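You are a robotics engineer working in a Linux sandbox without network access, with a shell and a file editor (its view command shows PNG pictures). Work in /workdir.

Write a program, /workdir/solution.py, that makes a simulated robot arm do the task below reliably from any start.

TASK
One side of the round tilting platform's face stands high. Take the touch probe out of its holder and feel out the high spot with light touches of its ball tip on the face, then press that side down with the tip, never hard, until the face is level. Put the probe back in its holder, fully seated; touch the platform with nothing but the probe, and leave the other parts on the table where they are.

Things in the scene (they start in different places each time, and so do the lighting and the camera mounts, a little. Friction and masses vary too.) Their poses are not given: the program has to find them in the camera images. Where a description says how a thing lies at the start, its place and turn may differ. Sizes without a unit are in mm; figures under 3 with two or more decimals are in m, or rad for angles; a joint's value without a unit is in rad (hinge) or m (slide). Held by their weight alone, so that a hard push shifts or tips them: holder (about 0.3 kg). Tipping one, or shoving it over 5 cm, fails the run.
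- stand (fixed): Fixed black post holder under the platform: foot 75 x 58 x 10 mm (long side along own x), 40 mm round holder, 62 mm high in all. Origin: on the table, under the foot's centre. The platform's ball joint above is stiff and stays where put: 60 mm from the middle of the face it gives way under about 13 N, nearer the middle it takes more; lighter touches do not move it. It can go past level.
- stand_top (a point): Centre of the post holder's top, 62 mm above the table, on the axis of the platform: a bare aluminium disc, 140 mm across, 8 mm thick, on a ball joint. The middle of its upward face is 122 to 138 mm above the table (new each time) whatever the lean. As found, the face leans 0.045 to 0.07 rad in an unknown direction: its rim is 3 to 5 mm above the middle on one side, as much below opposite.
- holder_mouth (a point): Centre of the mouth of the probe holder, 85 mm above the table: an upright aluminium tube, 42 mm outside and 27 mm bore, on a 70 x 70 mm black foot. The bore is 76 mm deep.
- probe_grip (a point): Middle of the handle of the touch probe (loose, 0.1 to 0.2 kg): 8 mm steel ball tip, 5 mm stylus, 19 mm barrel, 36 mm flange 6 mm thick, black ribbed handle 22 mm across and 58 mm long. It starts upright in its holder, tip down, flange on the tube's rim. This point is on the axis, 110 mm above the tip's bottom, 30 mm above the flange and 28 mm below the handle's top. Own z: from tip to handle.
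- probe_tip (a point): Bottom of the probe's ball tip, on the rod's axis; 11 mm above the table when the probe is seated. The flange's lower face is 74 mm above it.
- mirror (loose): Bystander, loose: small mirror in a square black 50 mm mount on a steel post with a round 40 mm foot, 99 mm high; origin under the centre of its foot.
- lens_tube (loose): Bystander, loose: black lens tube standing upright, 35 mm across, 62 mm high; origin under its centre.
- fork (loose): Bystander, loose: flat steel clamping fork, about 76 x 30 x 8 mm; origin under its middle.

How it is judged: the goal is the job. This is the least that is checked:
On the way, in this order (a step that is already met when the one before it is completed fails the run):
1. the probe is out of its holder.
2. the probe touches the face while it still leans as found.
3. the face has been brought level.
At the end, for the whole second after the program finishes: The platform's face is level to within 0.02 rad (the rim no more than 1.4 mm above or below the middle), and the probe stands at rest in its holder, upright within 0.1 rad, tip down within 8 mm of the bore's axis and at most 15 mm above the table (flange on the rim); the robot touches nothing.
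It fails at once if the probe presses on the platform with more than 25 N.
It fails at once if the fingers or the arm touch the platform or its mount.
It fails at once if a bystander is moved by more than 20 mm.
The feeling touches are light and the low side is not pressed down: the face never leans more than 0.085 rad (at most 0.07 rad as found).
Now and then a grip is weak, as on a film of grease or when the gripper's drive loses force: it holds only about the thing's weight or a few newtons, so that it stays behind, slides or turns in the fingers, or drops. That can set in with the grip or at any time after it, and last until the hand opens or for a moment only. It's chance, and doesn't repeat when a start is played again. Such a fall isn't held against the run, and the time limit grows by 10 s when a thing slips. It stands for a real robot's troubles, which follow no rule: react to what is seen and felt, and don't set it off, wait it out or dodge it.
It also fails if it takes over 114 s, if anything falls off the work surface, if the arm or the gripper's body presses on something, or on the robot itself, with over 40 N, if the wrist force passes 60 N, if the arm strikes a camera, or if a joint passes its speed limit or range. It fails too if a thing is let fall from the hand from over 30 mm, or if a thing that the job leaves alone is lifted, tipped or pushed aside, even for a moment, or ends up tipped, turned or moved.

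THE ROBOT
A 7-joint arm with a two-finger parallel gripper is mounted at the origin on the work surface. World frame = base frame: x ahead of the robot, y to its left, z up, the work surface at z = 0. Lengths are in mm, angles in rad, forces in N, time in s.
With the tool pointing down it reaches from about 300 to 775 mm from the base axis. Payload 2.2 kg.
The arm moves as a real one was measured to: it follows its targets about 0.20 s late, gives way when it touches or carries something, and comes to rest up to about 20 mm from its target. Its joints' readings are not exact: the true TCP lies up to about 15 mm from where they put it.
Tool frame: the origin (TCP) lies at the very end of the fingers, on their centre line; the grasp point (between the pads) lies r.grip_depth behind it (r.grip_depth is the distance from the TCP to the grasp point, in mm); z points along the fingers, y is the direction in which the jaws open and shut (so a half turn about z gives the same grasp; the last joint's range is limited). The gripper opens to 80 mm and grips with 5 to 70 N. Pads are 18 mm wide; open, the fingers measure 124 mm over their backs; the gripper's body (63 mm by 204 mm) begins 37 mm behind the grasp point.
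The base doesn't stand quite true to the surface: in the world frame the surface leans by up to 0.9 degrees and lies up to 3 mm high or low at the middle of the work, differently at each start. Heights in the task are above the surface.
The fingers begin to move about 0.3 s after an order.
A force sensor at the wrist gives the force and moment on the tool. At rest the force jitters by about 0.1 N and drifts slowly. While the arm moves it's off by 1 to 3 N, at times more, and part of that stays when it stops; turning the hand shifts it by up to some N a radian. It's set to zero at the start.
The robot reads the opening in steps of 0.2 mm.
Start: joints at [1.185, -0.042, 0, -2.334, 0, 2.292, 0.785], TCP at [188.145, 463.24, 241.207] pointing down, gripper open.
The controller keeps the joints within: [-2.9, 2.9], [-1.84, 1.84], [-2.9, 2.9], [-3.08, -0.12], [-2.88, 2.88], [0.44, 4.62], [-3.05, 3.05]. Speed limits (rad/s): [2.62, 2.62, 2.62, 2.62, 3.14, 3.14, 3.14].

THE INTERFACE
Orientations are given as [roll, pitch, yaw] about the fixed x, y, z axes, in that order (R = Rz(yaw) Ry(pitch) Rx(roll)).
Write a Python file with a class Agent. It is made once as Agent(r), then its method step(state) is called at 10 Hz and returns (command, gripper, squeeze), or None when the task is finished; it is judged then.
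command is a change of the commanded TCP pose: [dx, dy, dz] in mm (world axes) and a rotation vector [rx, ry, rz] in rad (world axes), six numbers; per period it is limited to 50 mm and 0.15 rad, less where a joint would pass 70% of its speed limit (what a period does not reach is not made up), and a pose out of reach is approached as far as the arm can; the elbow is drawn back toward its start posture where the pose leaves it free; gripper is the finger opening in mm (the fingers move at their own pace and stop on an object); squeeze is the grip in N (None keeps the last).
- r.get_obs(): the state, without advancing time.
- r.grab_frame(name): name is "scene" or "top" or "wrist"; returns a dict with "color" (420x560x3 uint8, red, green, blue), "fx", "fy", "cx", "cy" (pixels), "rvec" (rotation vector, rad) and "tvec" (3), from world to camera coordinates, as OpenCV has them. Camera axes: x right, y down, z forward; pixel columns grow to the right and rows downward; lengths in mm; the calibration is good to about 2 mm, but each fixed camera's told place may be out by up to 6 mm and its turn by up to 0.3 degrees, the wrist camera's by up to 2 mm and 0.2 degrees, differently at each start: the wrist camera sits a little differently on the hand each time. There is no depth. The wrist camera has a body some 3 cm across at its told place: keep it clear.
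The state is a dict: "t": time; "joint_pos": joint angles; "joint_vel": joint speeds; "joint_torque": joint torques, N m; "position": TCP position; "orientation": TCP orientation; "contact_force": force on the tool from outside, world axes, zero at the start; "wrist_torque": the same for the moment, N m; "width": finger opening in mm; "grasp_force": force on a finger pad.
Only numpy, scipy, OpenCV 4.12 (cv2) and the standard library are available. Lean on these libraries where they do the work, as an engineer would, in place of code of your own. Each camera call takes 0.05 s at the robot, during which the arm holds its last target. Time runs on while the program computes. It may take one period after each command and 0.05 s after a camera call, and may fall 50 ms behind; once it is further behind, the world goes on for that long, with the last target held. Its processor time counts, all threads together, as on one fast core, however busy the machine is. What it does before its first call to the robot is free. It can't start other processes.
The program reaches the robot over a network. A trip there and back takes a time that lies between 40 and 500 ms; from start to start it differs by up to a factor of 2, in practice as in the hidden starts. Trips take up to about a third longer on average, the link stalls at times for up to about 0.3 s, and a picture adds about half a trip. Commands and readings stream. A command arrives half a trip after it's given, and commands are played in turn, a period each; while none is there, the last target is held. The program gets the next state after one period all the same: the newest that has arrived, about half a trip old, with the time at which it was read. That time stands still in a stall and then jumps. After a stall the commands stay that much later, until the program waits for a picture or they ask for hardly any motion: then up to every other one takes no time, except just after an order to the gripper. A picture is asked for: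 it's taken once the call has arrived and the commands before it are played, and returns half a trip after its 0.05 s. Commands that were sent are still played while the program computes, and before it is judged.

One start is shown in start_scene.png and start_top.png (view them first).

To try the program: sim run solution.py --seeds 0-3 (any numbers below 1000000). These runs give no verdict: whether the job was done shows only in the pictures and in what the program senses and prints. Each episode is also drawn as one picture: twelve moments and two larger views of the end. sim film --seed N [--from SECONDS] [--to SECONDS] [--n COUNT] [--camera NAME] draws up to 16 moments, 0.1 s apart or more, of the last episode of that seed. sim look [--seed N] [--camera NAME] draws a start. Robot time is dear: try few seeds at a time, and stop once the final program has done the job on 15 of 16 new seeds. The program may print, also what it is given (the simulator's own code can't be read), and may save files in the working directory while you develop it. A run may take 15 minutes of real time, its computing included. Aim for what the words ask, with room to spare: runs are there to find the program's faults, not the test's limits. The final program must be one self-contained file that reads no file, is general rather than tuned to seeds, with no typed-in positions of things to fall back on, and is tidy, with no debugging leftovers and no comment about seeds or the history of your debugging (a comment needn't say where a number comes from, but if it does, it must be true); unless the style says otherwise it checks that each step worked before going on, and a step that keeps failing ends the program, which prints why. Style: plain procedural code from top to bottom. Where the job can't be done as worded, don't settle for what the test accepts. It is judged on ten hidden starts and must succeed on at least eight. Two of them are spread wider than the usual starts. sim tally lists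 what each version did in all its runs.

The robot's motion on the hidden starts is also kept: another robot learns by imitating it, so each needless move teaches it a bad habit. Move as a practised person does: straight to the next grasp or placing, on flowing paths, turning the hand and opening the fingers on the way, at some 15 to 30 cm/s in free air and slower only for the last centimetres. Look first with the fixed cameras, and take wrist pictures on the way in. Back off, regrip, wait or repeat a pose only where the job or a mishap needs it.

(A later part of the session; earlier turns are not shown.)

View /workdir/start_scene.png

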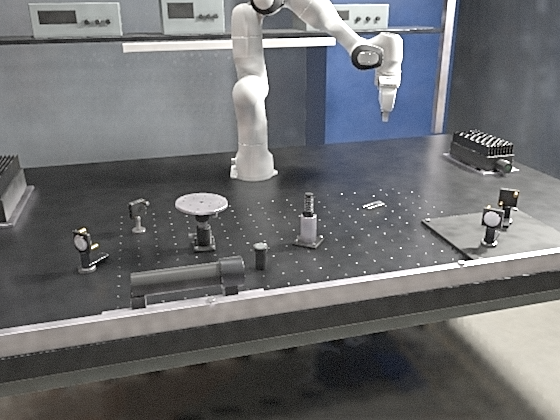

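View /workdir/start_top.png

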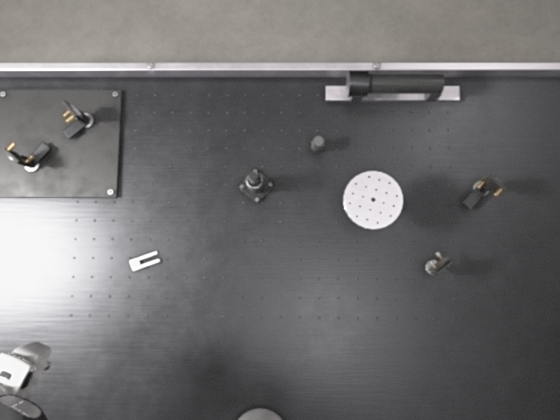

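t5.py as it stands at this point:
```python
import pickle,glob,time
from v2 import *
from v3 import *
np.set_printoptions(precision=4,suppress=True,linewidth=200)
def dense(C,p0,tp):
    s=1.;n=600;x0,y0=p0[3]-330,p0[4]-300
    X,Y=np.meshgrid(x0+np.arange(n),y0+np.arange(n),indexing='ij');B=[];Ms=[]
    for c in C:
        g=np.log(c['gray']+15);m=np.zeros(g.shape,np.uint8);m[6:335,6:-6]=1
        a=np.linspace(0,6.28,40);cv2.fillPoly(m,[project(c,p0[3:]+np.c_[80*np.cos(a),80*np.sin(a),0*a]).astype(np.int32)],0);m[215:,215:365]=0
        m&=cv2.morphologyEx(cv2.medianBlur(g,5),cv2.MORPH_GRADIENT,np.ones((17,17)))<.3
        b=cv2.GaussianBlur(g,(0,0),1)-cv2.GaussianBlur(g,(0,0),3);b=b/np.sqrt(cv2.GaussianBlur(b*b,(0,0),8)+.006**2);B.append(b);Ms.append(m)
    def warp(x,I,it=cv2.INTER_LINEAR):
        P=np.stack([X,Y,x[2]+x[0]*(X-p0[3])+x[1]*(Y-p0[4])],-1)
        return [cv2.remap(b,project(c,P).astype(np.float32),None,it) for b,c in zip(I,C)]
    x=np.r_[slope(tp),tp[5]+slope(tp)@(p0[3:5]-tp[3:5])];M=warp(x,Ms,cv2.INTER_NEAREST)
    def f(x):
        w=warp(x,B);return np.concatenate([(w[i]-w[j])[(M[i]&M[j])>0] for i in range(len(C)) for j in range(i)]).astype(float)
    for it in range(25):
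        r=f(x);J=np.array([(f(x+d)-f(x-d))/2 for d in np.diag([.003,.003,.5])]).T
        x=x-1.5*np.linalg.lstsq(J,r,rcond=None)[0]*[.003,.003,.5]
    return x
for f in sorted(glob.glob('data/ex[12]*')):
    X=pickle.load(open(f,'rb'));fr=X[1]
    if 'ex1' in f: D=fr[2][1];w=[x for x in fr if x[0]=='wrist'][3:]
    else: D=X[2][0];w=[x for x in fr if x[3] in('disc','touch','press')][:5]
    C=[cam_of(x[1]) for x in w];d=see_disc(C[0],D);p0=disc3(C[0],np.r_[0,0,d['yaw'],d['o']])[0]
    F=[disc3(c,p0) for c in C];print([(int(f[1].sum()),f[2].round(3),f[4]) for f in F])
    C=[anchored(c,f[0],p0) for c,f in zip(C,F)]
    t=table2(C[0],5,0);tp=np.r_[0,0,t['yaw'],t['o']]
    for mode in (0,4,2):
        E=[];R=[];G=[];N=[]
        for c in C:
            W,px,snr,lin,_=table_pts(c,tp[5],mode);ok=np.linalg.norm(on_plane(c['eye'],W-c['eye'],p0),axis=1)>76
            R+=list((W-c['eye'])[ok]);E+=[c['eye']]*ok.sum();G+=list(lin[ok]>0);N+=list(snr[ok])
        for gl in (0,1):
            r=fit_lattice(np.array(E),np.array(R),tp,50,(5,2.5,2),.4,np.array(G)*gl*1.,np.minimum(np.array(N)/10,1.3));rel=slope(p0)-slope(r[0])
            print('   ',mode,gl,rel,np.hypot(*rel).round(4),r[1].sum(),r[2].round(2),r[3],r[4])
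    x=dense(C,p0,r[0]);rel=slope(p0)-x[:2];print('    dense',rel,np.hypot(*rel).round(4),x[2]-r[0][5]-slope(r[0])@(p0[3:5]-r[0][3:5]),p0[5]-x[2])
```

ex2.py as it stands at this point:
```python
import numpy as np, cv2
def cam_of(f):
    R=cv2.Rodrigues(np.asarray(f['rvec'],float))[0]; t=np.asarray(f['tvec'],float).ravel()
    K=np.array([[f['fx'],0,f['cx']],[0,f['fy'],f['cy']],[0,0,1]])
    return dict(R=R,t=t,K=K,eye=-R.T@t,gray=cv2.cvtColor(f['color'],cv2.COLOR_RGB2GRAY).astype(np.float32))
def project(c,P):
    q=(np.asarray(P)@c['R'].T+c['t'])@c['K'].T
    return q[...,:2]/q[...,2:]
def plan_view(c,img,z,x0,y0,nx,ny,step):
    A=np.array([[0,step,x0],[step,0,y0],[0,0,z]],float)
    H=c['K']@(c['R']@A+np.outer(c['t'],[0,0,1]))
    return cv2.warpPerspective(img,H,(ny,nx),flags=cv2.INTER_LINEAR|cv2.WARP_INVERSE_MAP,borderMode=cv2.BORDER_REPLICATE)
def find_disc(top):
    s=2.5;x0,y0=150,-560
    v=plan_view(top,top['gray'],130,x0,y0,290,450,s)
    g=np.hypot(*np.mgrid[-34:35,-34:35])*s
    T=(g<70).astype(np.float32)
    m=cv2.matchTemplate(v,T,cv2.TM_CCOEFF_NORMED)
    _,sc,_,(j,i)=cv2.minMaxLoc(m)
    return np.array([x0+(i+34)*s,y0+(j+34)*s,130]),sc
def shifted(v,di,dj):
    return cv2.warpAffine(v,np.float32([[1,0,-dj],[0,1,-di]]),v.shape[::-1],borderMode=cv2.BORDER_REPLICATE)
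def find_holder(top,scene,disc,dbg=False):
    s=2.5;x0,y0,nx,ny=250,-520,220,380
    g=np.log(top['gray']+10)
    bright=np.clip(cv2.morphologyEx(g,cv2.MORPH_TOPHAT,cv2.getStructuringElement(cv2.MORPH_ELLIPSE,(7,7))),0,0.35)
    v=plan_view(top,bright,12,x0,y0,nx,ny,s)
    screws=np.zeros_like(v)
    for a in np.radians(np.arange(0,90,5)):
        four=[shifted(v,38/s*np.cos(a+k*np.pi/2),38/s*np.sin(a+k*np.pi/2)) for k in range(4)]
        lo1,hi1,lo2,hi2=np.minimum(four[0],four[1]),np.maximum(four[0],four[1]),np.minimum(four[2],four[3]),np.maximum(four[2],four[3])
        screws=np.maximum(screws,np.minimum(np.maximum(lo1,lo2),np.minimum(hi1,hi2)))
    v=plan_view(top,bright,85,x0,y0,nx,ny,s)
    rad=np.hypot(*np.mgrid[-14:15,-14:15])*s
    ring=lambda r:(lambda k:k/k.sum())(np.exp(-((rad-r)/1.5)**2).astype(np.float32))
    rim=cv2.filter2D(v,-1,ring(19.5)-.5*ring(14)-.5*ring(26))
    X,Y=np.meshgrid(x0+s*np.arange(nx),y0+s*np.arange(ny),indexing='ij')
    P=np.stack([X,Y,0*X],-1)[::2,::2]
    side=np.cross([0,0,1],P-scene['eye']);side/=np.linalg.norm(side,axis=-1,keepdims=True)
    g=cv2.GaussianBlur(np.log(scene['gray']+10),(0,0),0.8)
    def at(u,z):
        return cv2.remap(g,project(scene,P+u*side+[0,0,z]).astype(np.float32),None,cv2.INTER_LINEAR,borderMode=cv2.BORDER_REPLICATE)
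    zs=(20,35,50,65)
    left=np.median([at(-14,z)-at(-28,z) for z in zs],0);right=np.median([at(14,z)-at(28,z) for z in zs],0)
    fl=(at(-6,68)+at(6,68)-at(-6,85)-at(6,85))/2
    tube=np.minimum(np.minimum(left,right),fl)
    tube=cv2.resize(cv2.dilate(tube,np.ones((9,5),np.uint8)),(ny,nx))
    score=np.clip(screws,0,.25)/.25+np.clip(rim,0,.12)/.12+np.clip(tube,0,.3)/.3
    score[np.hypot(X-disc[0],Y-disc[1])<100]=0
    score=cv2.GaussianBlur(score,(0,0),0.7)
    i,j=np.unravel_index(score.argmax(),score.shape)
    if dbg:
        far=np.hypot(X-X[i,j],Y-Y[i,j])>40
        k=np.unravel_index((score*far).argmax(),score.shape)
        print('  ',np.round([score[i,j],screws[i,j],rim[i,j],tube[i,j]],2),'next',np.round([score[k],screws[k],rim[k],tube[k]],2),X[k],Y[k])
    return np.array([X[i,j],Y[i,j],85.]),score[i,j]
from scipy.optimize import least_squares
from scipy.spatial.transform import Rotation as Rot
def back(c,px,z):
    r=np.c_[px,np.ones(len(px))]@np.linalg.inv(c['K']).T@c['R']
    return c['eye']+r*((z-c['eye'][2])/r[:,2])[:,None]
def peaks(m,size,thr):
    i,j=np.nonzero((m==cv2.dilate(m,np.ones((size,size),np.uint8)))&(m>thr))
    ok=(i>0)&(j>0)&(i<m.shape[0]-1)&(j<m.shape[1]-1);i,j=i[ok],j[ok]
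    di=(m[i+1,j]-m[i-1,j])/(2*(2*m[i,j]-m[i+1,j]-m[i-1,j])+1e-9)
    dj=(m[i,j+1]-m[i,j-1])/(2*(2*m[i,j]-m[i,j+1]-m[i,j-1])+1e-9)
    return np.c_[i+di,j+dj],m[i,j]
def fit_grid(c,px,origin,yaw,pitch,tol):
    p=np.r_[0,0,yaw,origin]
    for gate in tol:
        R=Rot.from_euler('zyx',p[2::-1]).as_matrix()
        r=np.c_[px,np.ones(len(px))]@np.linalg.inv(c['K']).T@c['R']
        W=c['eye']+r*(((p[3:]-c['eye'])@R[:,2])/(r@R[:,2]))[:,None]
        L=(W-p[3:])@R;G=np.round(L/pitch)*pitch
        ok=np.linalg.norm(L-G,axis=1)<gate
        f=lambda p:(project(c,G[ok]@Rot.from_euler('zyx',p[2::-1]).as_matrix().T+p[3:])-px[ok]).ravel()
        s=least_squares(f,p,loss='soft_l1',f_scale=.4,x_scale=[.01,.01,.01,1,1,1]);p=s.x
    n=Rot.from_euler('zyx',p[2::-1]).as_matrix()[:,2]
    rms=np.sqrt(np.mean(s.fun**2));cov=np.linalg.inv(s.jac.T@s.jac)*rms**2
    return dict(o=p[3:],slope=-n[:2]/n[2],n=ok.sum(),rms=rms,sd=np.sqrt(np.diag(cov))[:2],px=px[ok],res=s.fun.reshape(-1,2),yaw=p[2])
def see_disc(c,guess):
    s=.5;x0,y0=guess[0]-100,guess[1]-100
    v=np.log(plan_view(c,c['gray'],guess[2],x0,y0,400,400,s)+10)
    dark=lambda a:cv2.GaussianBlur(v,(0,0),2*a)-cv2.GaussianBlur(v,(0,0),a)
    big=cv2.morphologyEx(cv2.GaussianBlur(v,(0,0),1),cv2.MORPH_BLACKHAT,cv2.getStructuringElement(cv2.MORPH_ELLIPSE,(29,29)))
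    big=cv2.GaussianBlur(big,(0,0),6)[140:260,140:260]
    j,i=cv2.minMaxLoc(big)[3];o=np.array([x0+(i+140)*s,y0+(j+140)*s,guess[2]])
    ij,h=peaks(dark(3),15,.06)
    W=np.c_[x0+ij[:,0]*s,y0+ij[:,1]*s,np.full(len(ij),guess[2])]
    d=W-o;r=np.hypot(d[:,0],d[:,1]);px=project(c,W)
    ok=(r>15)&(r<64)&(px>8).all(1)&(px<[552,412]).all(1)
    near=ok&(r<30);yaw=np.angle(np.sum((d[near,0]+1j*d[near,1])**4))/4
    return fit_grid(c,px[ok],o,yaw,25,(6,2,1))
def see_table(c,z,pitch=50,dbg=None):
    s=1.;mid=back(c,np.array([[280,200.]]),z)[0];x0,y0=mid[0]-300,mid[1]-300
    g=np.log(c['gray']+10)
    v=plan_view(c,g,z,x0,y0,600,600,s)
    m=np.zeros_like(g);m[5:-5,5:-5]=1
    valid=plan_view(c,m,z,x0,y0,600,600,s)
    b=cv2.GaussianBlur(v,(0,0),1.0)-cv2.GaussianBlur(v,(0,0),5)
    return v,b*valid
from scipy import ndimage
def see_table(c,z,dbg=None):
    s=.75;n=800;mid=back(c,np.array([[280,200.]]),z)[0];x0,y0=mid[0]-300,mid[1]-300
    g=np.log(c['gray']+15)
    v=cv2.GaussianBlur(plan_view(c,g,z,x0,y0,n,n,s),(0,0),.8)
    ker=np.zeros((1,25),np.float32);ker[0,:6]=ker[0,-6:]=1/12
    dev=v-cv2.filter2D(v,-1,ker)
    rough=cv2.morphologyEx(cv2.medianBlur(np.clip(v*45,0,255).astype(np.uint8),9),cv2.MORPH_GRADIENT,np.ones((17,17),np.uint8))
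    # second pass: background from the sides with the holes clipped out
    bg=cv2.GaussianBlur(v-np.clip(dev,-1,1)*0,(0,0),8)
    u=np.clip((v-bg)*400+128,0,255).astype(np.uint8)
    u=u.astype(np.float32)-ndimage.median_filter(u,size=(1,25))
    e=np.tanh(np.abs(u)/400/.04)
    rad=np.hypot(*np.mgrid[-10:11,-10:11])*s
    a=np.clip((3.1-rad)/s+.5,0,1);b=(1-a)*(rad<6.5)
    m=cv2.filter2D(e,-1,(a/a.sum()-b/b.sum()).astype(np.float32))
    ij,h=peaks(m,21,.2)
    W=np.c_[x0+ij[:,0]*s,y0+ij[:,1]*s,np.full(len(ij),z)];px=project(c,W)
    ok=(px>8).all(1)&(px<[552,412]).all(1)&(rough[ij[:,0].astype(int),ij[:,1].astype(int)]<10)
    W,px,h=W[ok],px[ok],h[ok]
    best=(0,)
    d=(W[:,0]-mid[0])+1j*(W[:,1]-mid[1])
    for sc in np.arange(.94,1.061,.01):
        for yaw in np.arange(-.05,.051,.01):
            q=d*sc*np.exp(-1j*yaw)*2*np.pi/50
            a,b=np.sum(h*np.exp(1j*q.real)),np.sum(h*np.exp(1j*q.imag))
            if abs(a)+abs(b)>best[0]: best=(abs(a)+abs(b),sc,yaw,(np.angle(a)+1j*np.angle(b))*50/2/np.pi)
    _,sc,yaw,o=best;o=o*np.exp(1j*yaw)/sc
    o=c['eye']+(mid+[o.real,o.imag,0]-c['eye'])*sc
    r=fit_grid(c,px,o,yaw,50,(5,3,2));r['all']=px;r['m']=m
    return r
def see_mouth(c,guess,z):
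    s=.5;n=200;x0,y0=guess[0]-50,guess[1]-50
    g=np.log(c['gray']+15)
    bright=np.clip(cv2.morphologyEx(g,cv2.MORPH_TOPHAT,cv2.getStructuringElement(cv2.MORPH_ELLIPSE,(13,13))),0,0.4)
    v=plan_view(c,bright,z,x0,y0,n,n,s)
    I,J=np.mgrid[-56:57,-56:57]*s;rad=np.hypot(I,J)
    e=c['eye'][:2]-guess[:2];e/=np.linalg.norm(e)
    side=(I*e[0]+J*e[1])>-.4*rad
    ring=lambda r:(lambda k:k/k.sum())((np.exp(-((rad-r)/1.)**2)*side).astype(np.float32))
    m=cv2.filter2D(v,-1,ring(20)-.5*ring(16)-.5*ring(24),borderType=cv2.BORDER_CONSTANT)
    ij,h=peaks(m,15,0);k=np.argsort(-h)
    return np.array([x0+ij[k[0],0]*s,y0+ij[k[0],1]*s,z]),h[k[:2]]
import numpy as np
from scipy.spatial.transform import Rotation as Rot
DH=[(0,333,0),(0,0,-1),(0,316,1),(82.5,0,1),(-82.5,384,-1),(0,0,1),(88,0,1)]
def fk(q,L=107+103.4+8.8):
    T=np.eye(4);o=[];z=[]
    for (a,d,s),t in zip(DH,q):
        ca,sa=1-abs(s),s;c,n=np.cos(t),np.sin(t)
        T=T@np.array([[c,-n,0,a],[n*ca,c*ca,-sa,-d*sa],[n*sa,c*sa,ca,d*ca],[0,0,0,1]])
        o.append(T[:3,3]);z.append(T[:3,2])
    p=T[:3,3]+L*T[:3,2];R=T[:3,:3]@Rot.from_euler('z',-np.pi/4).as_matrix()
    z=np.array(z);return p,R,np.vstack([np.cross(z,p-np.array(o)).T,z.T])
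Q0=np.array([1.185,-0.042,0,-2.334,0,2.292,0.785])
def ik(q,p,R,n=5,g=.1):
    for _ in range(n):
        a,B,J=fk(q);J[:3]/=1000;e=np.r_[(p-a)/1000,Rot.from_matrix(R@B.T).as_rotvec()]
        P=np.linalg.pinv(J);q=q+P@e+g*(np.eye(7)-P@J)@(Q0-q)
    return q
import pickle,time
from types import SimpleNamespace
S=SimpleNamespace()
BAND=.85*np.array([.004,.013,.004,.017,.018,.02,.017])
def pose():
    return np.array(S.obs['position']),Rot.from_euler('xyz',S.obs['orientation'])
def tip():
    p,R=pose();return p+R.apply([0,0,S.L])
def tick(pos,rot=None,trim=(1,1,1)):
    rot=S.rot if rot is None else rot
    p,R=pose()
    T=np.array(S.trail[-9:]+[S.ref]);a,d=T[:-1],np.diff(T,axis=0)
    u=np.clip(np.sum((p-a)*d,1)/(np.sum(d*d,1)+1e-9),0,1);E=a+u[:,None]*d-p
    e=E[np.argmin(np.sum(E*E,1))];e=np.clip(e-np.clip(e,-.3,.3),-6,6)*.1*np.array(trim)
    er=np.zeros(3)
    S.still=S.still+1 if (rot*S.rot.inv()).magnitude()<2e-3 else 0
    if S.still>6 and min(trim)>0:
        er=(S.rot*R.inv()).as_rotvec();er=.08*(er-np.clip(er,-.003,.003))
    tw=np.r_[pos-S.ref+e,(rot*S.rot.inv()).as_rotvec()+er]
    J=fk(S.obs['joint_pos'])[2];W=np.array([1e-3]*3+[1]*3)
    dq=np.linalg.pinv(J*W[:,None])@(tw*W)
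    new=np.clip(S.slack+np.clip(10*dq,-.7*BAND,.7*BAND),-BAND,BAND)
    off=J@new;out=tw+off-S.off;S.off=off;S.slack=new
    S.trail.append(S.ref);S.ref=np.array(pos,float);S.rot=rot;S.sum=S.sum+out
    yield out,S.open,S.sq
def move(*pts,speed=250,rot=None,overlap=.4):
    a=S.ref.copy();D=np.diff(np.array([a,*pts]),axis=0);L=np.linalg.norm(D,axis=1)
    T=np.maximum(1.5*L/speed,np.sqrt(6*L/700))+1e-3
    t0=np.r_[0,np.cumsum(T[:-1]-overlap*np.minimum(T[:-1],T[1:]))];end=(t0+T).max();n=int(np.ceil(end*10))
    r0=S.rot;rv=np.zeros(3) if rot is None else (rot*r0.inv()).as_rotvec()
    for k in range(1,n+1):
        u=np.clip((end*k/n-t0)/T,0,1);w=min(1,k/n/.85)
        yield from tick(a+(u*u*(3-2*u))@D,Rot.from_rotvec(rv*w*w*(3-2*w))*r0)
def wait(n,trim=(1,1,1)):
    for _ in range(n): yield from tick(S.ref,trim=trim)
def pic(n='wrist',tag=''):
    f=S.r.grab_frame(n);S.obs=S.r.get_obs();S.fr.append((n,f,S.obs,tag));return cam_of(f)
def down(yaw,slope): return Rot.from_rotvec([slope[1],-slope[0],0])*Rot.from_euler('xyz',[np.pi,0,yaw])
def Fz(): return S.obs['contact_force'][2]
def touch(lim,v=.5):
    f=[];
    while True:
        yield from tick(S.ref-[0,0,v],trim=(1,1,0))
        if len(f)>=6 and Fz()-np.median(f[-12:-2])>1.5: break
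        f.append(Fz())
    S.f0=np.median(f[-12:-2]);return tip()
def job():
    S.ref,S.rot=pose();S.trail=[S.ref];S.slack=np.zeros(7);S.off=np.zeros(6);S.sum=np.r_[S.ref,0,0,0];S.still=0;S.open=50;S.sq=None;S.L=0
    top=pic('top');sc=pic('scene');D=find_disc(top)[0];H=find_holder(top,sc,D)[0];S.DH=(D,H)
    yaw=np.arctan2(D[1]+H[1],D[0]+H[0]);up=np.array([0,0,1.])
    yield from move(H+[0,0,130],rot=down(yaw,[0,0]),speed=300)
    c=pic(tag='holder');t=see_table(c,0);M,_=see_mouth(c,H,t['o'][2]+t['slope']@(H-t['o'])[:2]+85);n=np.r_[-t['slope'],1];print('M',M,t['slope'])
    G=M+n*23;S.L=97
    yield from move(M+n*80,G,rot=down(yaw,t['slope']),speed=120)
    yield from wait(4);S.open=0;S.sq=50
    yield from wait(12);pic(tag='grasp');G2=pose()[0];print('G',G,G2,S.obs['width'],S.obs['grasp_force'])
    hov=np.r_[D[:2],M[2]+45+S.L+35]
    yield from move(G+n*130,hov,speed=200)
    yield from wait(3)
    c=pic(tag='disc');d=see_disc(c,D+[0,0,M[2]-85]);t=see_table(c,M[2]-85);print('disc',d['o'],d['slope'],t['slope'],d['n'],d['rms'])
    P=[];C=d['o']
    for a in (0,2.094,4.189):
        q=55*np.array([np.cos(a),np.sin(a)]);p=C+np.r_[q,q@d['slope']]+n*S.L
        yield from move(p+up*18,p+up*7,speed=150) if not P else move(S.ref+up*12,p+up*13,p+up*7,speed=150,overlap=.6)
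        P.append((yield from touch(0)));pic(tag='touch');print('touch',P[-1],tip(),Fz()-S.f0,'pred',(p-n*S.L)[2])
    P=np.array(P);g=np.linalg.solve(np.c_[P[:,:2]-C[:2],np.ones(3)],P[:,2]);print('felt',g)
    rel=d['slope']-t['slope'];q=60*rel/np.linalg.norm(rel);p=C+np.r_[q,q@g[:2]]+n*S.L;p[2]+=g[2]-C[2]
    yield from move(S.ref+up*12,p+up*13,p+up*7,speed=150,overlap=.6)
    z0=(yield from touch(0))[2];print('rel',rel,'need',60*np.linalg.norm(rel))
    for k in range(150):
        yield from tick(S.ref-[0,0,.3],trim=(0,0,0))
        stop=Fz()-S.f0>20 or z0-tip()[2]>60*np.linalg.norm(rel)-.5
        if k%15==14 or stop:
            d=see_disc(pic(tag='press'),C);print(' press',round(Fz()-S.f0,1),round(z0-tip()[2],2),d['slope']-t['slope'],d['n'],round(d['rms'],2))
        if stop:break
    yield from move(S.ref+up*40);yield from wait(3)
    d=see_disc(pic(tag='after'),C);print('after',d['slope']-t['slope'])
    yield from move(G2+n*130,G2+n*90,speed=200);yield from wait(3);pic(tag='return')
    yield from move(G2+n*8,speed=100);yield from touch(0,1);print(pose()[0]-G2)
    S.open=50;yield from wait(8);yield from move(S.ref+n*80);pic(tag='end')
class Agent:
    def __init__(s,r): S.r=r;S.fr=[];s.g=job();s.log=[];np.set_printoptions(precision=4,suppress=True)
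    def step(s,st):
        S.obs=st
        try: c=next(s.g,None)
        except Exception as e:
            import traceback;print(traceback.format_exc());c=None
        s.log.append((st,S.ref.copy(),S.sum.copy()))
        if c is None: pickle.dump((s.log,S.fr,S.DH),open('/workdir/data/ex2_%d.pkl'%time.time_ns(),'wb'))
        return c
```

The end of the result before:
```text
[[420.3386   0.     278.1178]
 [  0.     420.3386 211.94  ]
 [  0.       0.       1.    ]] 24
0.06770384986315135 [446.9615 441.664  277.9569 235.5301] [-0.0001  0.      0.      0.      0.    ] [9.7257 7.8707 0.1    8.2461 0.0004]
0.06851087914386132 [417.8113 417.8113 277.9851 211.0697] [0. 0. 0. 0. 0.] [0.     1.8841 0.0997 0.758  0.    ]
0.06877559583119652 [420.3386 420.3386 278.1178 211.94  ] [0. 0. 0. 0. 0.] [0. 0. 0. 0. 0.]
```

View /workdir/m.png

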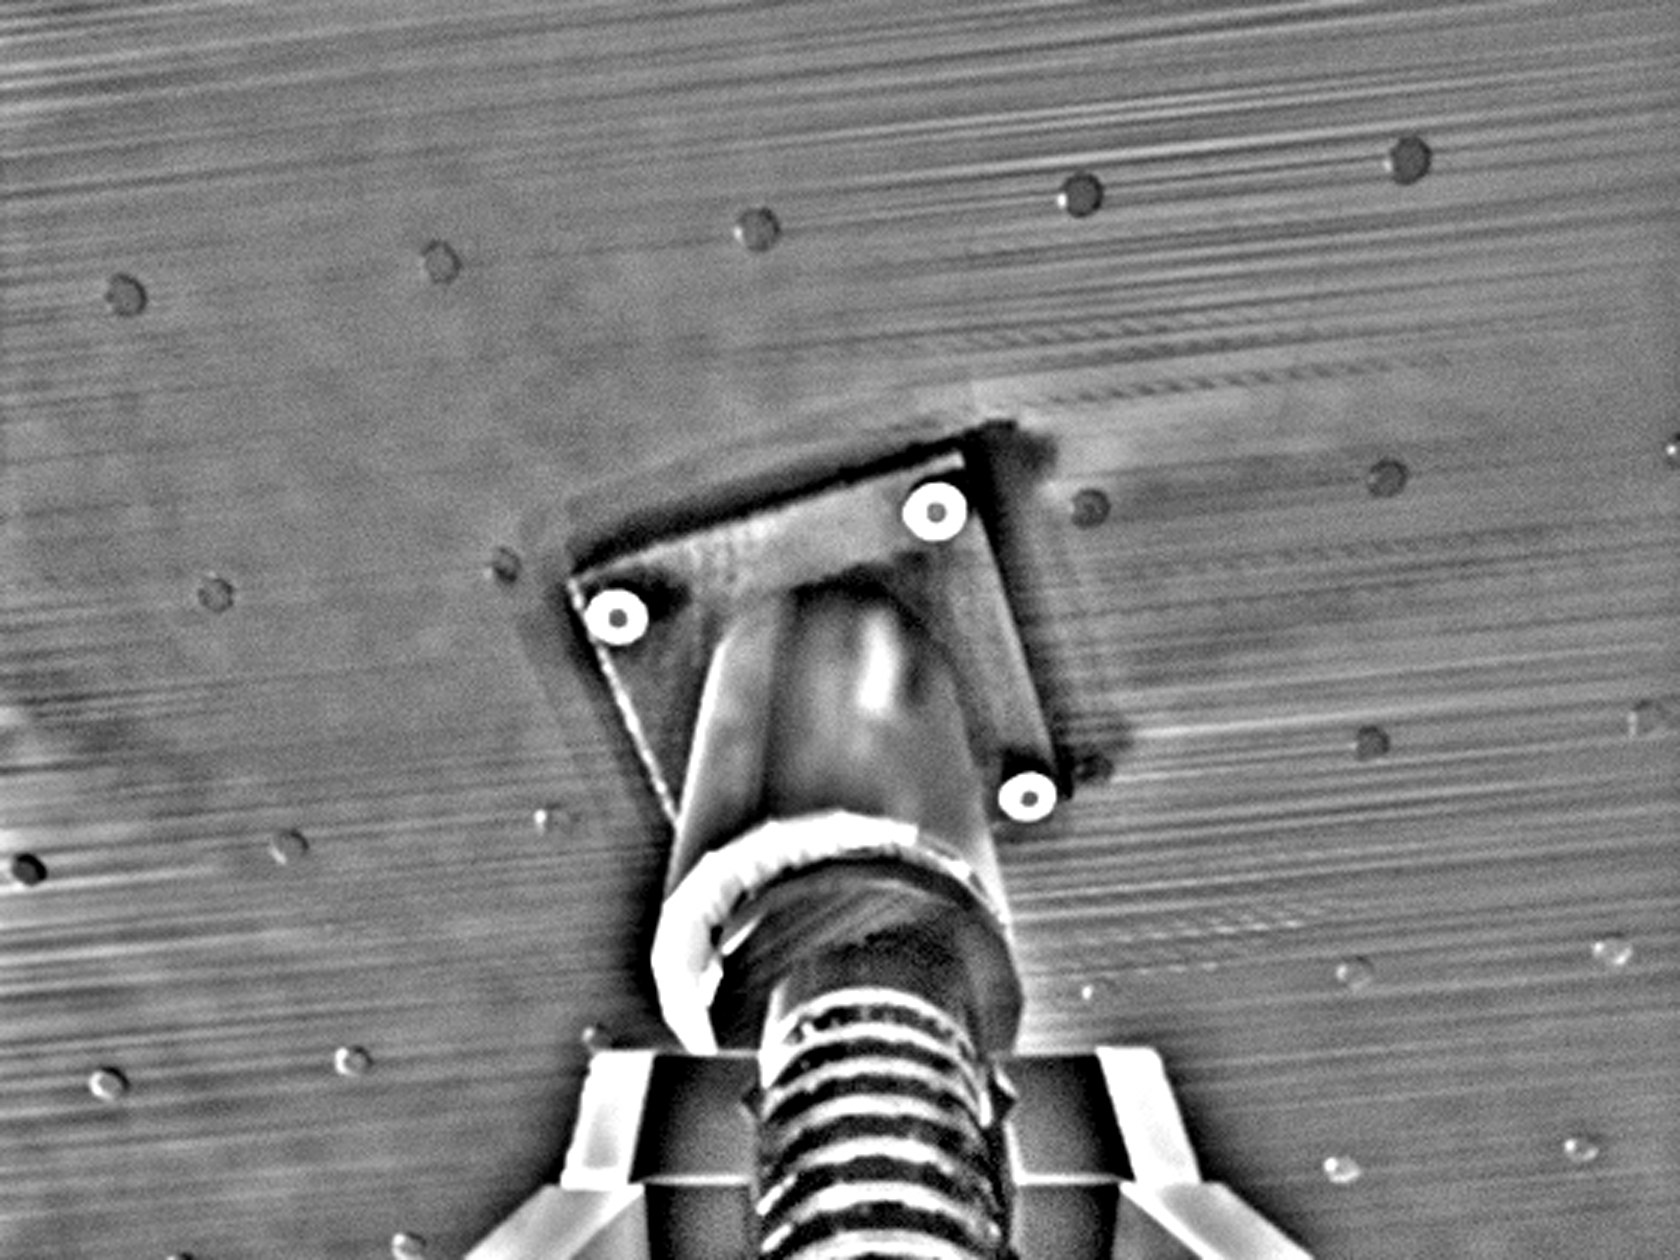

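```bash
cd /workdir; cat >> v2.py <<'E'
old_pts=table_pts
def table_pts(c,z,mode):
    if not isinstance(mode,tuple): return old_pts(c,z,mode)
    sat,R0,wd,sg=mode
    s=.8;n=700;mid=back(c,np.array([[280,190.]]),z)[0];x0,y0=mid[0]-280,mid[1]-280
    v=cv2.GaussianBlur(plan_view(c,np.log(c['gray']+15),z,x0,y0,n,n,s),(0,0),sg)
    gi,gj=cv2.Sobel(v,-1,0,1,scale=1/8/s),cv2.Sobel(v,-1,1,0,scale=1/8/s)
    e=gi*gi+gj*gj+sat**2
    I,J=np.mgrid[-7:8,-7:8]*s;rad=np.hypot(I,J)+1e-9;k=np.exp(-((rad-R0)/wd)**2);k/=k.sum()
    m=cv2.filter2D((gi*gi-gj*gj)/e,-1,k*(I*I-J*J)/rad**2)+cv2.filter2D(2*gi*gj/e,-1,k*2*I*J/rad**2)
    ij,h=peaks(m,15,.2);I,J=np.round(ij).astype(int).T
    lin=(cv2.GaussianBlur(v,(0,0),2)-cv2.GaussianBlur(v,(0,0),6))[I,J]
    W=np.c_[x0+ij[:,0]*s,y0+ij[:,1]*s,np.full(len(ij),z)];px=project(c,W)
    ok=(px>8).all(1)&(px<[552,412]).all(1)
    return W[ok],px[ok],h[ok]*20,lin[ok],mid
E
sed -i 's/for mode in (0,4,2):/for mode in ((.005,3,.8,.7),(.01,3,.8,.7),(.005,3.5,.8,.7),(.003,3.3,.8,1)):/; s/print(\[(int(f.*$/print()/; s/r\[1\].sum(),r/r[1].sum(),len(R),r/; s/^    x=dense/    #x=dense/' t5.py;python3 t5.py 2>&1 | sed 's/array//g;s/np.float64//g'
```

```text

    (0.005, 3, 0.8, 0.7) 0 [ 0.0005 -0.0496] 0.0496 121 3185 0.9 [0. 0.] [0.0006 0.0006]
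    (0.005, 3, 0.8, 0.7) 1 [-0.003  -0.0459] 0.0459 147 3185 0.74 [-0.3222  2.8806] [0.0005 0.0008]
    (0.01, 3, 0.8, 0.7) 0 [ 0.0004 -0.0496] 0.0496 121 2485 0.86 [0. 0.] [0.0006 0.0007]
    (0.01, 3, 0.8, 0.7) 1 [-0.003  -0.0459] 0.046 151 2485 0.71 [-0.2863  2.8519] [0.0005 0.0007]
    (0.005, 3.5, 0.8, 0.7) 0 [ 0.0008 -0.0483] 0.0483 138 3357 0.73 [0. 0.] [0.0005 0.0006]
    (0.005, 3.5, 0.8, 0.7) 1 [-0.001  -0.0451] 0.0451 151 3357 0.61 [-0.2122  1.9247] [0.0005 0.0007]
    (0.003, 3.3, 0.8, 1) 0 [ 0.0004 -0.0495] 0.0495 130 3364 0.89 [0. 0.] [0.0005 0.0006]
    (0.003, 3.3, 0.8, 1) 1 [-0.0017 -0.0446] 0.0447 151 3364 0.72 [-0.1824  2.7055] [0.0005 0.0007]

    (0.005, 3, 0.8, 0.7) 0 [-0.04    0.0197] 0.0446 89 3546 0.88 [0. 0.] [0.0009 0.0012]
    (0.005, 3, 0.8, 0.7) 1 [-0.0513  0.0289] 0.0589 104 3546 0.64 [0.4182 2.7539] [0.0007 0.0011]
    (0.01, 3, 0.8, 0.7) 0 [-0.0429  0.0192] 0.047 92 2686 0.84 [0. 0.] [0.0009 0.0012]
    (0.01, 3, 0.8, 0.7) 1 [-0.0521  0.0287] 0.0594 104 2686 0.58 [0.3863 2.6998] [0.0007 0.0011]
    (0.005, 3.5, 0.8, 0.7) 0 [-0.0449  0.021 ] 0.0495 87 3681 0.7 [0. 0.] [0.0008 0.0011]
    (0.005, 3.5, 0.8, 0.7) 1 [-0.0508  0.0285] 0.0583 96 3681 0.51 [0.3704 2.0608] [0.0008 0.0012]
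    (0.003, 3.3, 0.8, 1) 0 [-0.0412  0.0194] 0.0455 93 3756 0.89 [0. 0.] [0.0008 0.0011]
    (0.003, 3.3, 0.8, 1) 1 [-0.0506  0.0286] 0.0581 101 3756 0.67 [0.4315 2.6407] [0.0008 0.0011]

    (0.005, 3, 0.8, 0.7) 0 [-0.0634  0.0057] 0.0636 132 3139 0.62 [0. 0.] [0.0006 0.0007]
    (0.005, 3, 0.8, 0.7) 1 [-0.0647  0.0075] 0.0651 143 3139 0.6 [-0.4542  2.0264] [0.0006 0.0008]
    (0.01, 3, 0.8, 0.7) 0 [-0.0641  0.0054] 0.0643 133 1680 0.57 [0. 0.] [0.0006 0.0008]
    (0.01, 3, 0.8, 0.7) 1 [-0.0651  0.0074] 0.0655 141 1680 0.53 [-0.3603  2.0588] [0.0006 0.0008]
    (0.005, 3.5, 0.8, 0.7) 0 [-0.063   0.0056] 0.0632 142 3138 0.6 [0. 0.] [0.0006 0.0008]
    (0.005, 3.5, 0.8, 0.7) 1 [-0.064  0.007] 0.0644 143 3138 0.56 [-0.1587  1.3846] [0.0006 0.0008]
    (0.003, 3.3, 0.8, 1) 0 [-0.0637  0.0048] 0.0639 133 3459 0.7 [0. 0.] [0.0006 0.0007]
    (0.003, 3.3, 0.8, 1) 1 [-0.0654  0.0075] 0.0658 136 3459 0.62 [-0.4904  2.0761] [0.0006 0.0008]

    (0.005, 3, 0.8, 0.7) 0 [-0.0342  0.0512] 0.0616 174 3301 0.84 [0. 0.] [0.0004 0.0006]
    (0.005, 3, 0.8, 0.7) 1 [-0.0324  0.0508] 0.0602 173 3301 0.69 [0.3424 1.388 ] [0.0004 0.0005]
    (0.01, 3, 0.8, 0.7) 0 [-0.0344  0.0511] 0.0616 175 2369 0.8 [0. 0.] [0.0004 0.0006]
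    (0.01, 3, 0.8, 0.7) 1 [-0.0325  0.0507] 0.0602 175 2369 0.67 [0.3207 1.3696] [0.0004 0.0005]
    (0.005, 3.5, 0.8, 0.7) 0 [-0.0349  0.05  ] 0.0609 176 3454 0.69 [0. 0.] [0.0004 0.0006]
    (0.005, 3.5, 0.8, 0.7) 1 [-0.0335  0.0502] 0.0603 181 3454 0.59 [0.2205 1.1873] [0.0003 0.0005]
    (0.003, 3.3, 0.8, 1) 0 [-0.0348  0.0504] 0.0612 174 3470 0.82 [0. 0.] [0.0004 0.0006]
    (0.003, 3.3, 0.8, 1) 1 [-0.0329  0.0503] 0.0601 174 3470 0.65 [0.3146 1.3884] [0.0003 0.0005]

    (0.005, 3, 0.8, 0.7) 0 [ 0.0032 -0.0454] 0.0456 135 3927 0.82 [0. 0.] [0.0005 0.0006]
    (0.005, 3, 0.8, 0.7) 1 [ 0.0014 -0.0416] 0.0417 168 3927 0.77 [-0.4235  2.6559] [0.0005 0.0006]
    (0.01, 3, 0.8, 0.7) 0 [ 0.0032 -0.0454] 0.0456 136 3128 0.8 [0. 0.] [0.0005 0.0006]
    (0.01, 3, 0.8, 0.7) 1 [ 0.0014 -0.0418] 0.0418 168 3128 0.73 [-0.4116  2.5821] [0.0005 0.0007]
    (0.005, 3.5, 0.8, 0.7) 0 [ 0.0016 -0.0486] 0.0486 161 4093 0.76 [0. 0.] [0.0005 0.0005]
    (0.005, 3.5, 0.8, 0.7) 1 [-0.0003 -0.0449] 0.0449 171 4093 0.65 [-0.488   1.9745] [0.0005 0.0006]
    (0.003, 3.3, 0.8, 1) 0 [ 0.0023 -0.0474] 0.0475 145 4152 0.86 [0. 0.] [0.0006 0.0006]
    (0.003, 3.3, 0.8, 1) 1 [ 0.0006 -0.0432] 0.0432 168 4152 0.75 [-0.3703  2.516 ] [0.0005 0.0006]

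    (0.005, 3, 0.8, 0.7) 0 [-0.0645  0.0054] 0.0648 155 3671 0.69 [0. 0.] [0.0006 0.0007]
    (0.005, 3, 0.8, 0.7) 1 [-0.066   0.0076] 0.0664 162 3671 0.64 [-0.7798  2.3339] [0.0006 0.0007]
    (0.01, 3, 0.8, 0.7) 0 [-0.0643  0.0054] 0.0645 157 2100 0.64 [0. 0.] [0.0005 0.0007]
    (0.01, 3, 0.8, 0.7) 1 [-0.0659  0.0077] 0.0664 161 2100 0.57 [-0.8387  2.2625] [0.0006 0.0008]
    (0.005, 3.5, 0.8, 0.7) 0 [-0.0651  0.006 ] 0.0654 153 3742 0.64 [0. 0.] [0.0006 0.0007]
    (0.005, 3.5, 0.8, 0.7) 1 [-0.0661  0.0078] 0.0666 163 3742 0.64 [-0.1899  1.6819] [0.0007 0.0008]
    (0.003, 3.3, 0.8, 1) 0 [-0.0662  0.0062] 0.0665 153 4040 0.71 [0. 0.] [0.0006 0.0007]
    (0.003, 3.3, 0.8, 1) 1 [-0.0673  0.0079] 0.0678 161 4040 0.69 [-0.543   2.2626] [0.0006 0.0008]
```

```bash
cd /workdir; python3 - <<'E'
s=open('ex2.py').read()
a=s.index('def tick(');b=s.index('def move(')
s=s[:a]+'''KQ=np.array([40,30,50,25,35,25,10.]);KX=np.array([400,400,400,15,15,15.]);TF=np.array([.7,1.,.55,.85,.84,.59,.36])
def tick(pos,rot=None,trim=(1,1,1)):
    rot=S.rot if rot is None else rot
    W=np.array([1e-3]*3+[1]*3)
    p,R,J=fk(S.q);J=J*W[:,None];P=np.linalg.pinv(J)
    dq=P@(np.r_[pos-p,Rot.from_matrix(rot.as_matrix()@R.T).as_rotvec()]*W)+.06*(np.eye(7)-P@J)@(Q0-S.q)
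    S.q=S.q+dq
    S.slack=np.clip(S.slack+np.clip(dq/.001,-.7,.7),-1,1)
    Jf=fk(S.q,107)[2]*W[:,None];K=np.diag(KQ)+Jf.T@(KX[:,None]*Jf)
    off=J@np.linalg.solve(K,.95*TF*S.slack+Jf[2]*3.8)/W
    cp=pos+off[:3];cr=Rot.from_rotvec(off[3:])*rot
    out=np.r_[cp-S.cp,(cr*S.cr.inv()).as_rotvec()];S.cp,S.cr=cp,cr
    S.ref=np.array(pos,float);S.rot=rot;S.sum=S.sum+out
    yield out,S.open,S.sq
'''+s[b:]
a=s.index('    yaw=np.arctan2(D[1]+H[1]');b=s.index('class Agent')
s=s[:a]+'''    S.q=S.obs['joint_pos'].copy();S.cp=np.array([188.145,463.24,241.207]);S.cr=down(1.185,[0,0])
    az=np.arctan2(D[1],D[0])
    for y in (1.57,0,-1.57,):
        Rz=Rot.from_euler('z',az+y)
        for o in ([0,0,150],[-50,0,125],[10,60,110],[10,-60,110],[-50,-70,170],[-50,70,170]):
            p=D+Rz.apply(o)
            yield from move(p,rot=down(az+y,[0,0]),speed=min(250,np.linalg.norm(p-S.ref)*1.5/2.6) if o[2]==150 and y<1 else 250);yield from wait(3);pic(tag='survey')
            print((pose()[0]-S.ref).round(1),(pose()[1]*S.rot.inv()).as_rotvec().round(3))
'''+s[b:]
open('ex3.py','w').write(s.replace('ex2_','ex3_'))
E
sim run ex3.py --seeds 0,3
```

```text
seed 0: ran (39.77 s, 0.23 s of it while the program computed)
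  peaks (forces smoothed over 0.04 s; joint_speed as a share of its limit): {'wrist_N': 0.92, 'joint_speed': 0.34}
  printed:
    [-1.   0.   0.2] [ 0.001 -0.003 -0.002]
    [-0.7 -0.2 -0.8] [ 0.002  0.003 -0.002]
    [ 0.8  1.1 -0.4] [0.003 0.004 0.003]
    [-1.2 -0.9  1.8] [-0.007 -0.009  0.   ]
    [-1.8 -0.4  2.3] [-0.002 -0.002 -0.003]
    [ 0.8  1.2 -0.4] [ 0.001  0.004 -0.003]
    [-0.2 -2.5  0.5] [ 0.001 -0.001 -0.001]
    [ 0.8  0.2 -0.6] [0.005 0.005 0.001]
    [-0.5 -1.   0.8] [ 0.01  -0.001 -0.001]
    [-0.3 -2.1  0.7] [-0.003 -0.002 -0.005]
    [-0.5  3.1  0.8] [ 0.004  0.006 -0.01 ]
    [-1.4  2.7  0.4] [0.005 0.003 0.001]
    [ 0.2 -0.7  0. ] [-0.003 -0.002  0.005]
    [-0.6  1.9 -1. ] [ 0.012  0.003 -0.003]
    [-1.   1.9  1.4] [ 0.008 -0.006 -0.005]
    [ 0.2  0.9 -0.1] [ 0.007  0.006 -0.007]
    [-0.8  1.4  2.3] [0.009 0.001 0.002]
    [-1.6  1.3  1.5] [ 0.015 -0.006 -0.007]
seed 3: ran (41.85 s, 0.11 s of it while the program computed)
  peaks (forces smoothed over 0.04 s; joint_speed as a share of its limit): {'wrist_N': 0.94, 'joint_speed': 0.33}
  printed:
    [-0.3 -0.3  0.8] [-0.008  0.006 -0.003]
    [ 0.3  0.4 -0.9] [-0.005  0.01  -0.001]
    [ 0.5 -0.2 -0.7] [-0.     0.003  0.006]
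    [-0.6 -0.7 -0.3] [-0.015 -0.002 -0.005]
    [-0.8 -1.   1.6] [-0.008  0.003  0.003]
    [1.1 1.8 3. ] [ 0.011 -0.    -0.008]
    [-0.3  0.   0.1] [0.    0.004 0.001]
    [-0.1 -0.8 -0.7] [-0.     0.006 -0.001]
    [0.2 0.1 0.1] [ 0.01  -0.003  0.01 ]
    [0.7 0.8 0.1] [ 0.006 -0.003 -0.011]
    [2.4 3.1 0.1] [ 0.004 -0.005 -0.007]
    [ 1.1 -0.1 -0.1] [-0.008  0.001  0.   ]
    [0.1 0.9 0.1] [0.005 0.001 0.001]
    [ 0.5  2.  -0.7] [0.006 0.003 0.001]
    [ 2.9  3.9 -0.7] [ 0.017 -0.008 -0.01 ]
    [ 1.   2.5 -0.2] [ 0.012  0.003 -0.008]
    [-0.5 -2.2  0.7] [-0.002 -0.     0.002]
    [ 2.   3.2 -1.2] [ 0.022 -0.007 -0.01 ]
seed 0 drawn, picture: /workdir/pics/film_20_0.png
seed 3 drawn, picture: /workdir/pics/film_20_3.png
2 run
```

```bash
cd /workdir; cat > t7.py <<'E'
exec(open('t5.py').read().split('for f in sorted')[0])
def pool(C,p0,tp,mode,gl,dark=False):
    E=[];R=[];G=[];N=[]
    for c in C:
        if mode not in c: c[mode]=table_pts(c,tp[5],mode)
        W,px,snr,lin,_=c[mode];ok=np.linalg.norm(on_plane(c['eye'],W-c['eye'],p0),axis=1)>76
        if dark: ok&=(lin<0)&(snr>dark)
        R+=list((W-c['eye'])[ok]);E+=[c['eye']]*ok.sum();G+=list(lin[ok]>0);N+=list(snr[ok])
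    r=fit_lattice(np.array(E),np.array(R),tp,50,(5,3.5,2),.4,np.array(G)*gl*1.,np.minimum(np.array(N)/10,1.3));rel=slope(p0)-slope(r[0])
    print('   ',mode,gl,dark,rel,np.hypot(*rel).round(4),r[1].sum(),r[2].round(2),r[3],r[4]);return r,np.array(E),np.array(R),np.array(G),np.array(N)
if __name__=='__main__':
  ims=[]
  for f in sorted(glob.glob('data/ex3*')):
    X=pickle.load(open(f,'rb'));D=X[2][0];C=[cam_of(x[1]) for x in X[1] if x[3]=='survey'];print(D)
    d=see_disc(C[6],D);p0=disc3(C[6],np.r_[0,0,d['yaw'],d['o']])[0]
    F=[disc3(c,p0) for c in C];print([int(f[1].sum()) for f in F])
    C=[anchored(c,f[0],p0) for c,f in zip(C,F)]
    t=table2(C[6],5,0);tp=np.r_[0,0,t['yaw'],t['o']]
    for nm,CC in(('all',C),('+90',C[:6]),('0',C[6:12]),('-90',C[12:])):
        print(nm)
        for a in ((0,0),(0,1),(0,0,4),(0,0,9),(2,1)):
            o=pool(CC,p0,tp,*a)
            if nm=='all' and a==(0,0,9): ref=o[0][0]
        if nm!='all':
            r,E,R,G,N=pool(CC,p0,tp,0,0);L=on_plane(E,R,ref);e=L-np.round(L/50)*50;im=np.full((600,600,3),255,np.uint8)
            for r_,e_,g,n in zip(R,e,G,N):
                if np.hypot(*e_)<4.5:
                    u=300+r_[:2]/-r_[2]*280;col=(0,0,255) if g else (0,0,0);cv2.line(im,tuple(u.astype(int)),tuple((u+e_*12).astype(int)),col);cv2.circle(im,tuple(u.astype(int)),1+int(n>9),col,-1)
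            ims.append(im)
    print('dense',slope(p0)-dense(C[::2],p0,ref)[:2])
  cv2.imwrite('m.png',np.vstack([np.hstack(ims[:3]),np.hstack(ims[3:])]))
E
python3 t7.py 2>&1 | sed 's/array//g;s/np.float64//g'
```

View /workdir/m.png

```text
[637.5  42.5 130. ]
[20, 20, 20, 20, 20, 20, 20, 17, 20, 20, 18, 17, 20, 17, 20, 20, 17, 17]
all
    0 0 False [-0.0015 -0.0438] 0.0438 536 0.91 [0. 0.] [0.0003 0.0003]
    0 1 False [-0.0018 -0.0471] 0.0471 798 0.67 [-0.334   2.6908] [0.0002 0.0002]
    0 0 4 [-0.0026 -0.0477] 0.0478 405 0.51 [0. 0.] [0.0004 0.0004]
    0 0 9 [-0.0022 -0.0477] 0.0478 216 0.54 [0. 0.] [0.0005 0.0005]
    2 1 False [-0.0019 -0.0477] 0.0477 860 0.71 [-0.18   2.491] [0.0002 0.0002]
+90
    0 0 False [-0.0017 -0.0416] 0.0416 152 0.84 [0. 0.] [0.0008 0.0007]
    0 1 False [-0.0013 -0.0402] 0.0402 239 0.55 [-0.4132  3.4045] [0.0006 0.0005]
    0 0 4 [ 0.0012 -0.0472] 0.0472 121 0.5 [0. 0.] [0.0014 0.0009]
    0 0 9 [ 0.0018 -0.0468] 0.0469 45 0.55 [0. 0.] [0.0018 0.0011]
    2 1 False [-0.0023 -0.0407] 0.0408 256 0.69 [-0.1271  2.7112] [0.0006 0.0005]
    0 0 False [-0.0017 -0.0416] 0.0416 152 0.84 [0. 0.] [0.0008 0.0007]
0
    0 0 False [ 0.0001 -0.0523] 0.0523 218 0.92 [0. 0.] [0.0005 0.0007]
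    0 1 False [-0.0025 -0.0465] 0.0466 281 0.67 [0.198  2.8673] [0.0005 0.0006]
    0 0 4 [-0.005  -0.0465] 0.0468 125 0.49 [0. 0.] [0.0009 0.0012]
    0 0 9 [-0.0046 -0.0471] 0.0474 73 0.46 [0. 0.] [0.0012 0.0017]
    2 1 False [-0.0016 -0.0469] 0.047 292 0.65 [0.3228 2.5551] [0.0005 0.0006]
    0 0 False [ 0.0001 -0.0523] 0.0523 218 0.92 [0. 0.] [0.0005 0.0007]
-90
    0 0 False [-0.0025 -0.0471] 0.0472 227 0.75 [0. 0.] [0.0007 0.0006]
    0 1 False [-0.001  -0.0507] 0.0507 288 0.56 [-0.485   2.4503] [0.0005 0.0004]
    0 0 4 [-0.0038 -0.0451] 0.0452 161 0.42 [0. 0.] [0.0009 0.0007]
    0 0 9 [-0.0019 -0.0461] 0.0462 98 0.44 [0. 0.] [0.001  0.0009]
    2 1 False [-0.0027 -0.0505] 0.0506 318 0.56 [-0.5453  2.329 ] [0.0005 0.0004]
    0 0 False [-0.0025 -0.0471] 0.0472 227 0.75 [0. 0.] [0.0007 0.0006]
dense [-0.0024 -0.0451]
[ 425. -210.  130.]
[20, 18, 20, 20, 20, 20, 20, 17, 20, 20, 17, 17, 20, 17, 20, 20, 17, 17]
all
    0 0 False [-0.054   0.0312] 0.0623 390 0.83 [0. 0.] [0.0003 0.0004]
    0 1 False [-0.0531  0.0269] 0.0595 541 0.64 [0.2926 2.5318] [0.0003 0.0004]
    0 0 4 [-0.0541  0.0255] 0.0598 238 0.46 [0. 0.] [0.0007 0.0008]
    0 0 9 [-0.0538  0.0246] 0.0592 117 0.46 [0. 0.] [0.0009 0.0009]
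    2 1 False [-0.0539  0.0266] 0.0601 556 0.66 [0.2915 2.5145] [0.0003 0.0004]
+90
    0 0 False [-0.0531  0.0346] 0.0634 110 0.82 [0. 0.] [0.0011 0.0008]
    0 1 False [-0.0534  0.0351] 0.0639 163 0.62 [0.1308 3.6136] [0.0009 0.0008]
    0 0 4 [-0.0548  0.0319] 0.0634 50 0.35 [0. 0.] [0.0037 0.003 ]
    0 0 9 [-0.0542  0.0308] 0.0624 23 0.34 [0. 0.] [0.0071 0.0045]
    2 1 False [-0.0539  0.0354] 0.0645 171 0.67 [0.0846 3.2963] [0.0009 0.0008]
    0 0 False [-0.0531  0.0346] 0.0634 110 0.82 [0. 0.] [0.0011 0.0008]
0
    0 0 False [-0.0466  0.0184] 0.0501 115 0.73 [0. 0.] [0.001  0.0015]
    0 1 False [-0.0571  0.0258] 0.0626 151 0.48 [0.3188 2.7008] [0.0007 0.0012]
    0 0 4 [-0.056   0.0251] 0.0614 74 0.42 [0. 0.] [0.0017 0.002 ]
    0 0 9 [-0.0524  0.0258] 0.0584 31 0.37 [0. 0.] [0.0024 0.0027]
    2 1 False [-0.0564  0.0252] 0.0618 153 0.59 [0.2676 2.603 ] [0.0007 0.0012]
    0 0 False [-0.0466  0.0184] 0.0501 115 0.73 [0. 0.] [0.001  0.0015]
-90
    0 0 False [-0.0578  0.0289] 0.0646 187 0.76 [0. 0.] [0.0008 0.0007]
    0 1 False [-0.0536  0.0246] 0.059 237 0.6 [0.1443 2.6023] [0.0007 0.0006]
    0 0 4 [-0.0541  0.0274] 0.0606 119 0.51 [0. 0.] [0.0009 0.001 ]
    0 0 9 [-0.0549  0.0261] 0.0608 63 0.5 [0. 0.] [0.0012 0.0012]
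    2 1 False [-0.0543  0.0242] 0.0594 254 0.61 [0.2131 2.647 ] [0.0006 0.0006]
    0 0 False [-0.0578  0.0289] 0.0646 187 0.76 [0. 0.] [0.0008 0.0007]
dense [-0.0524  0.0326]
```

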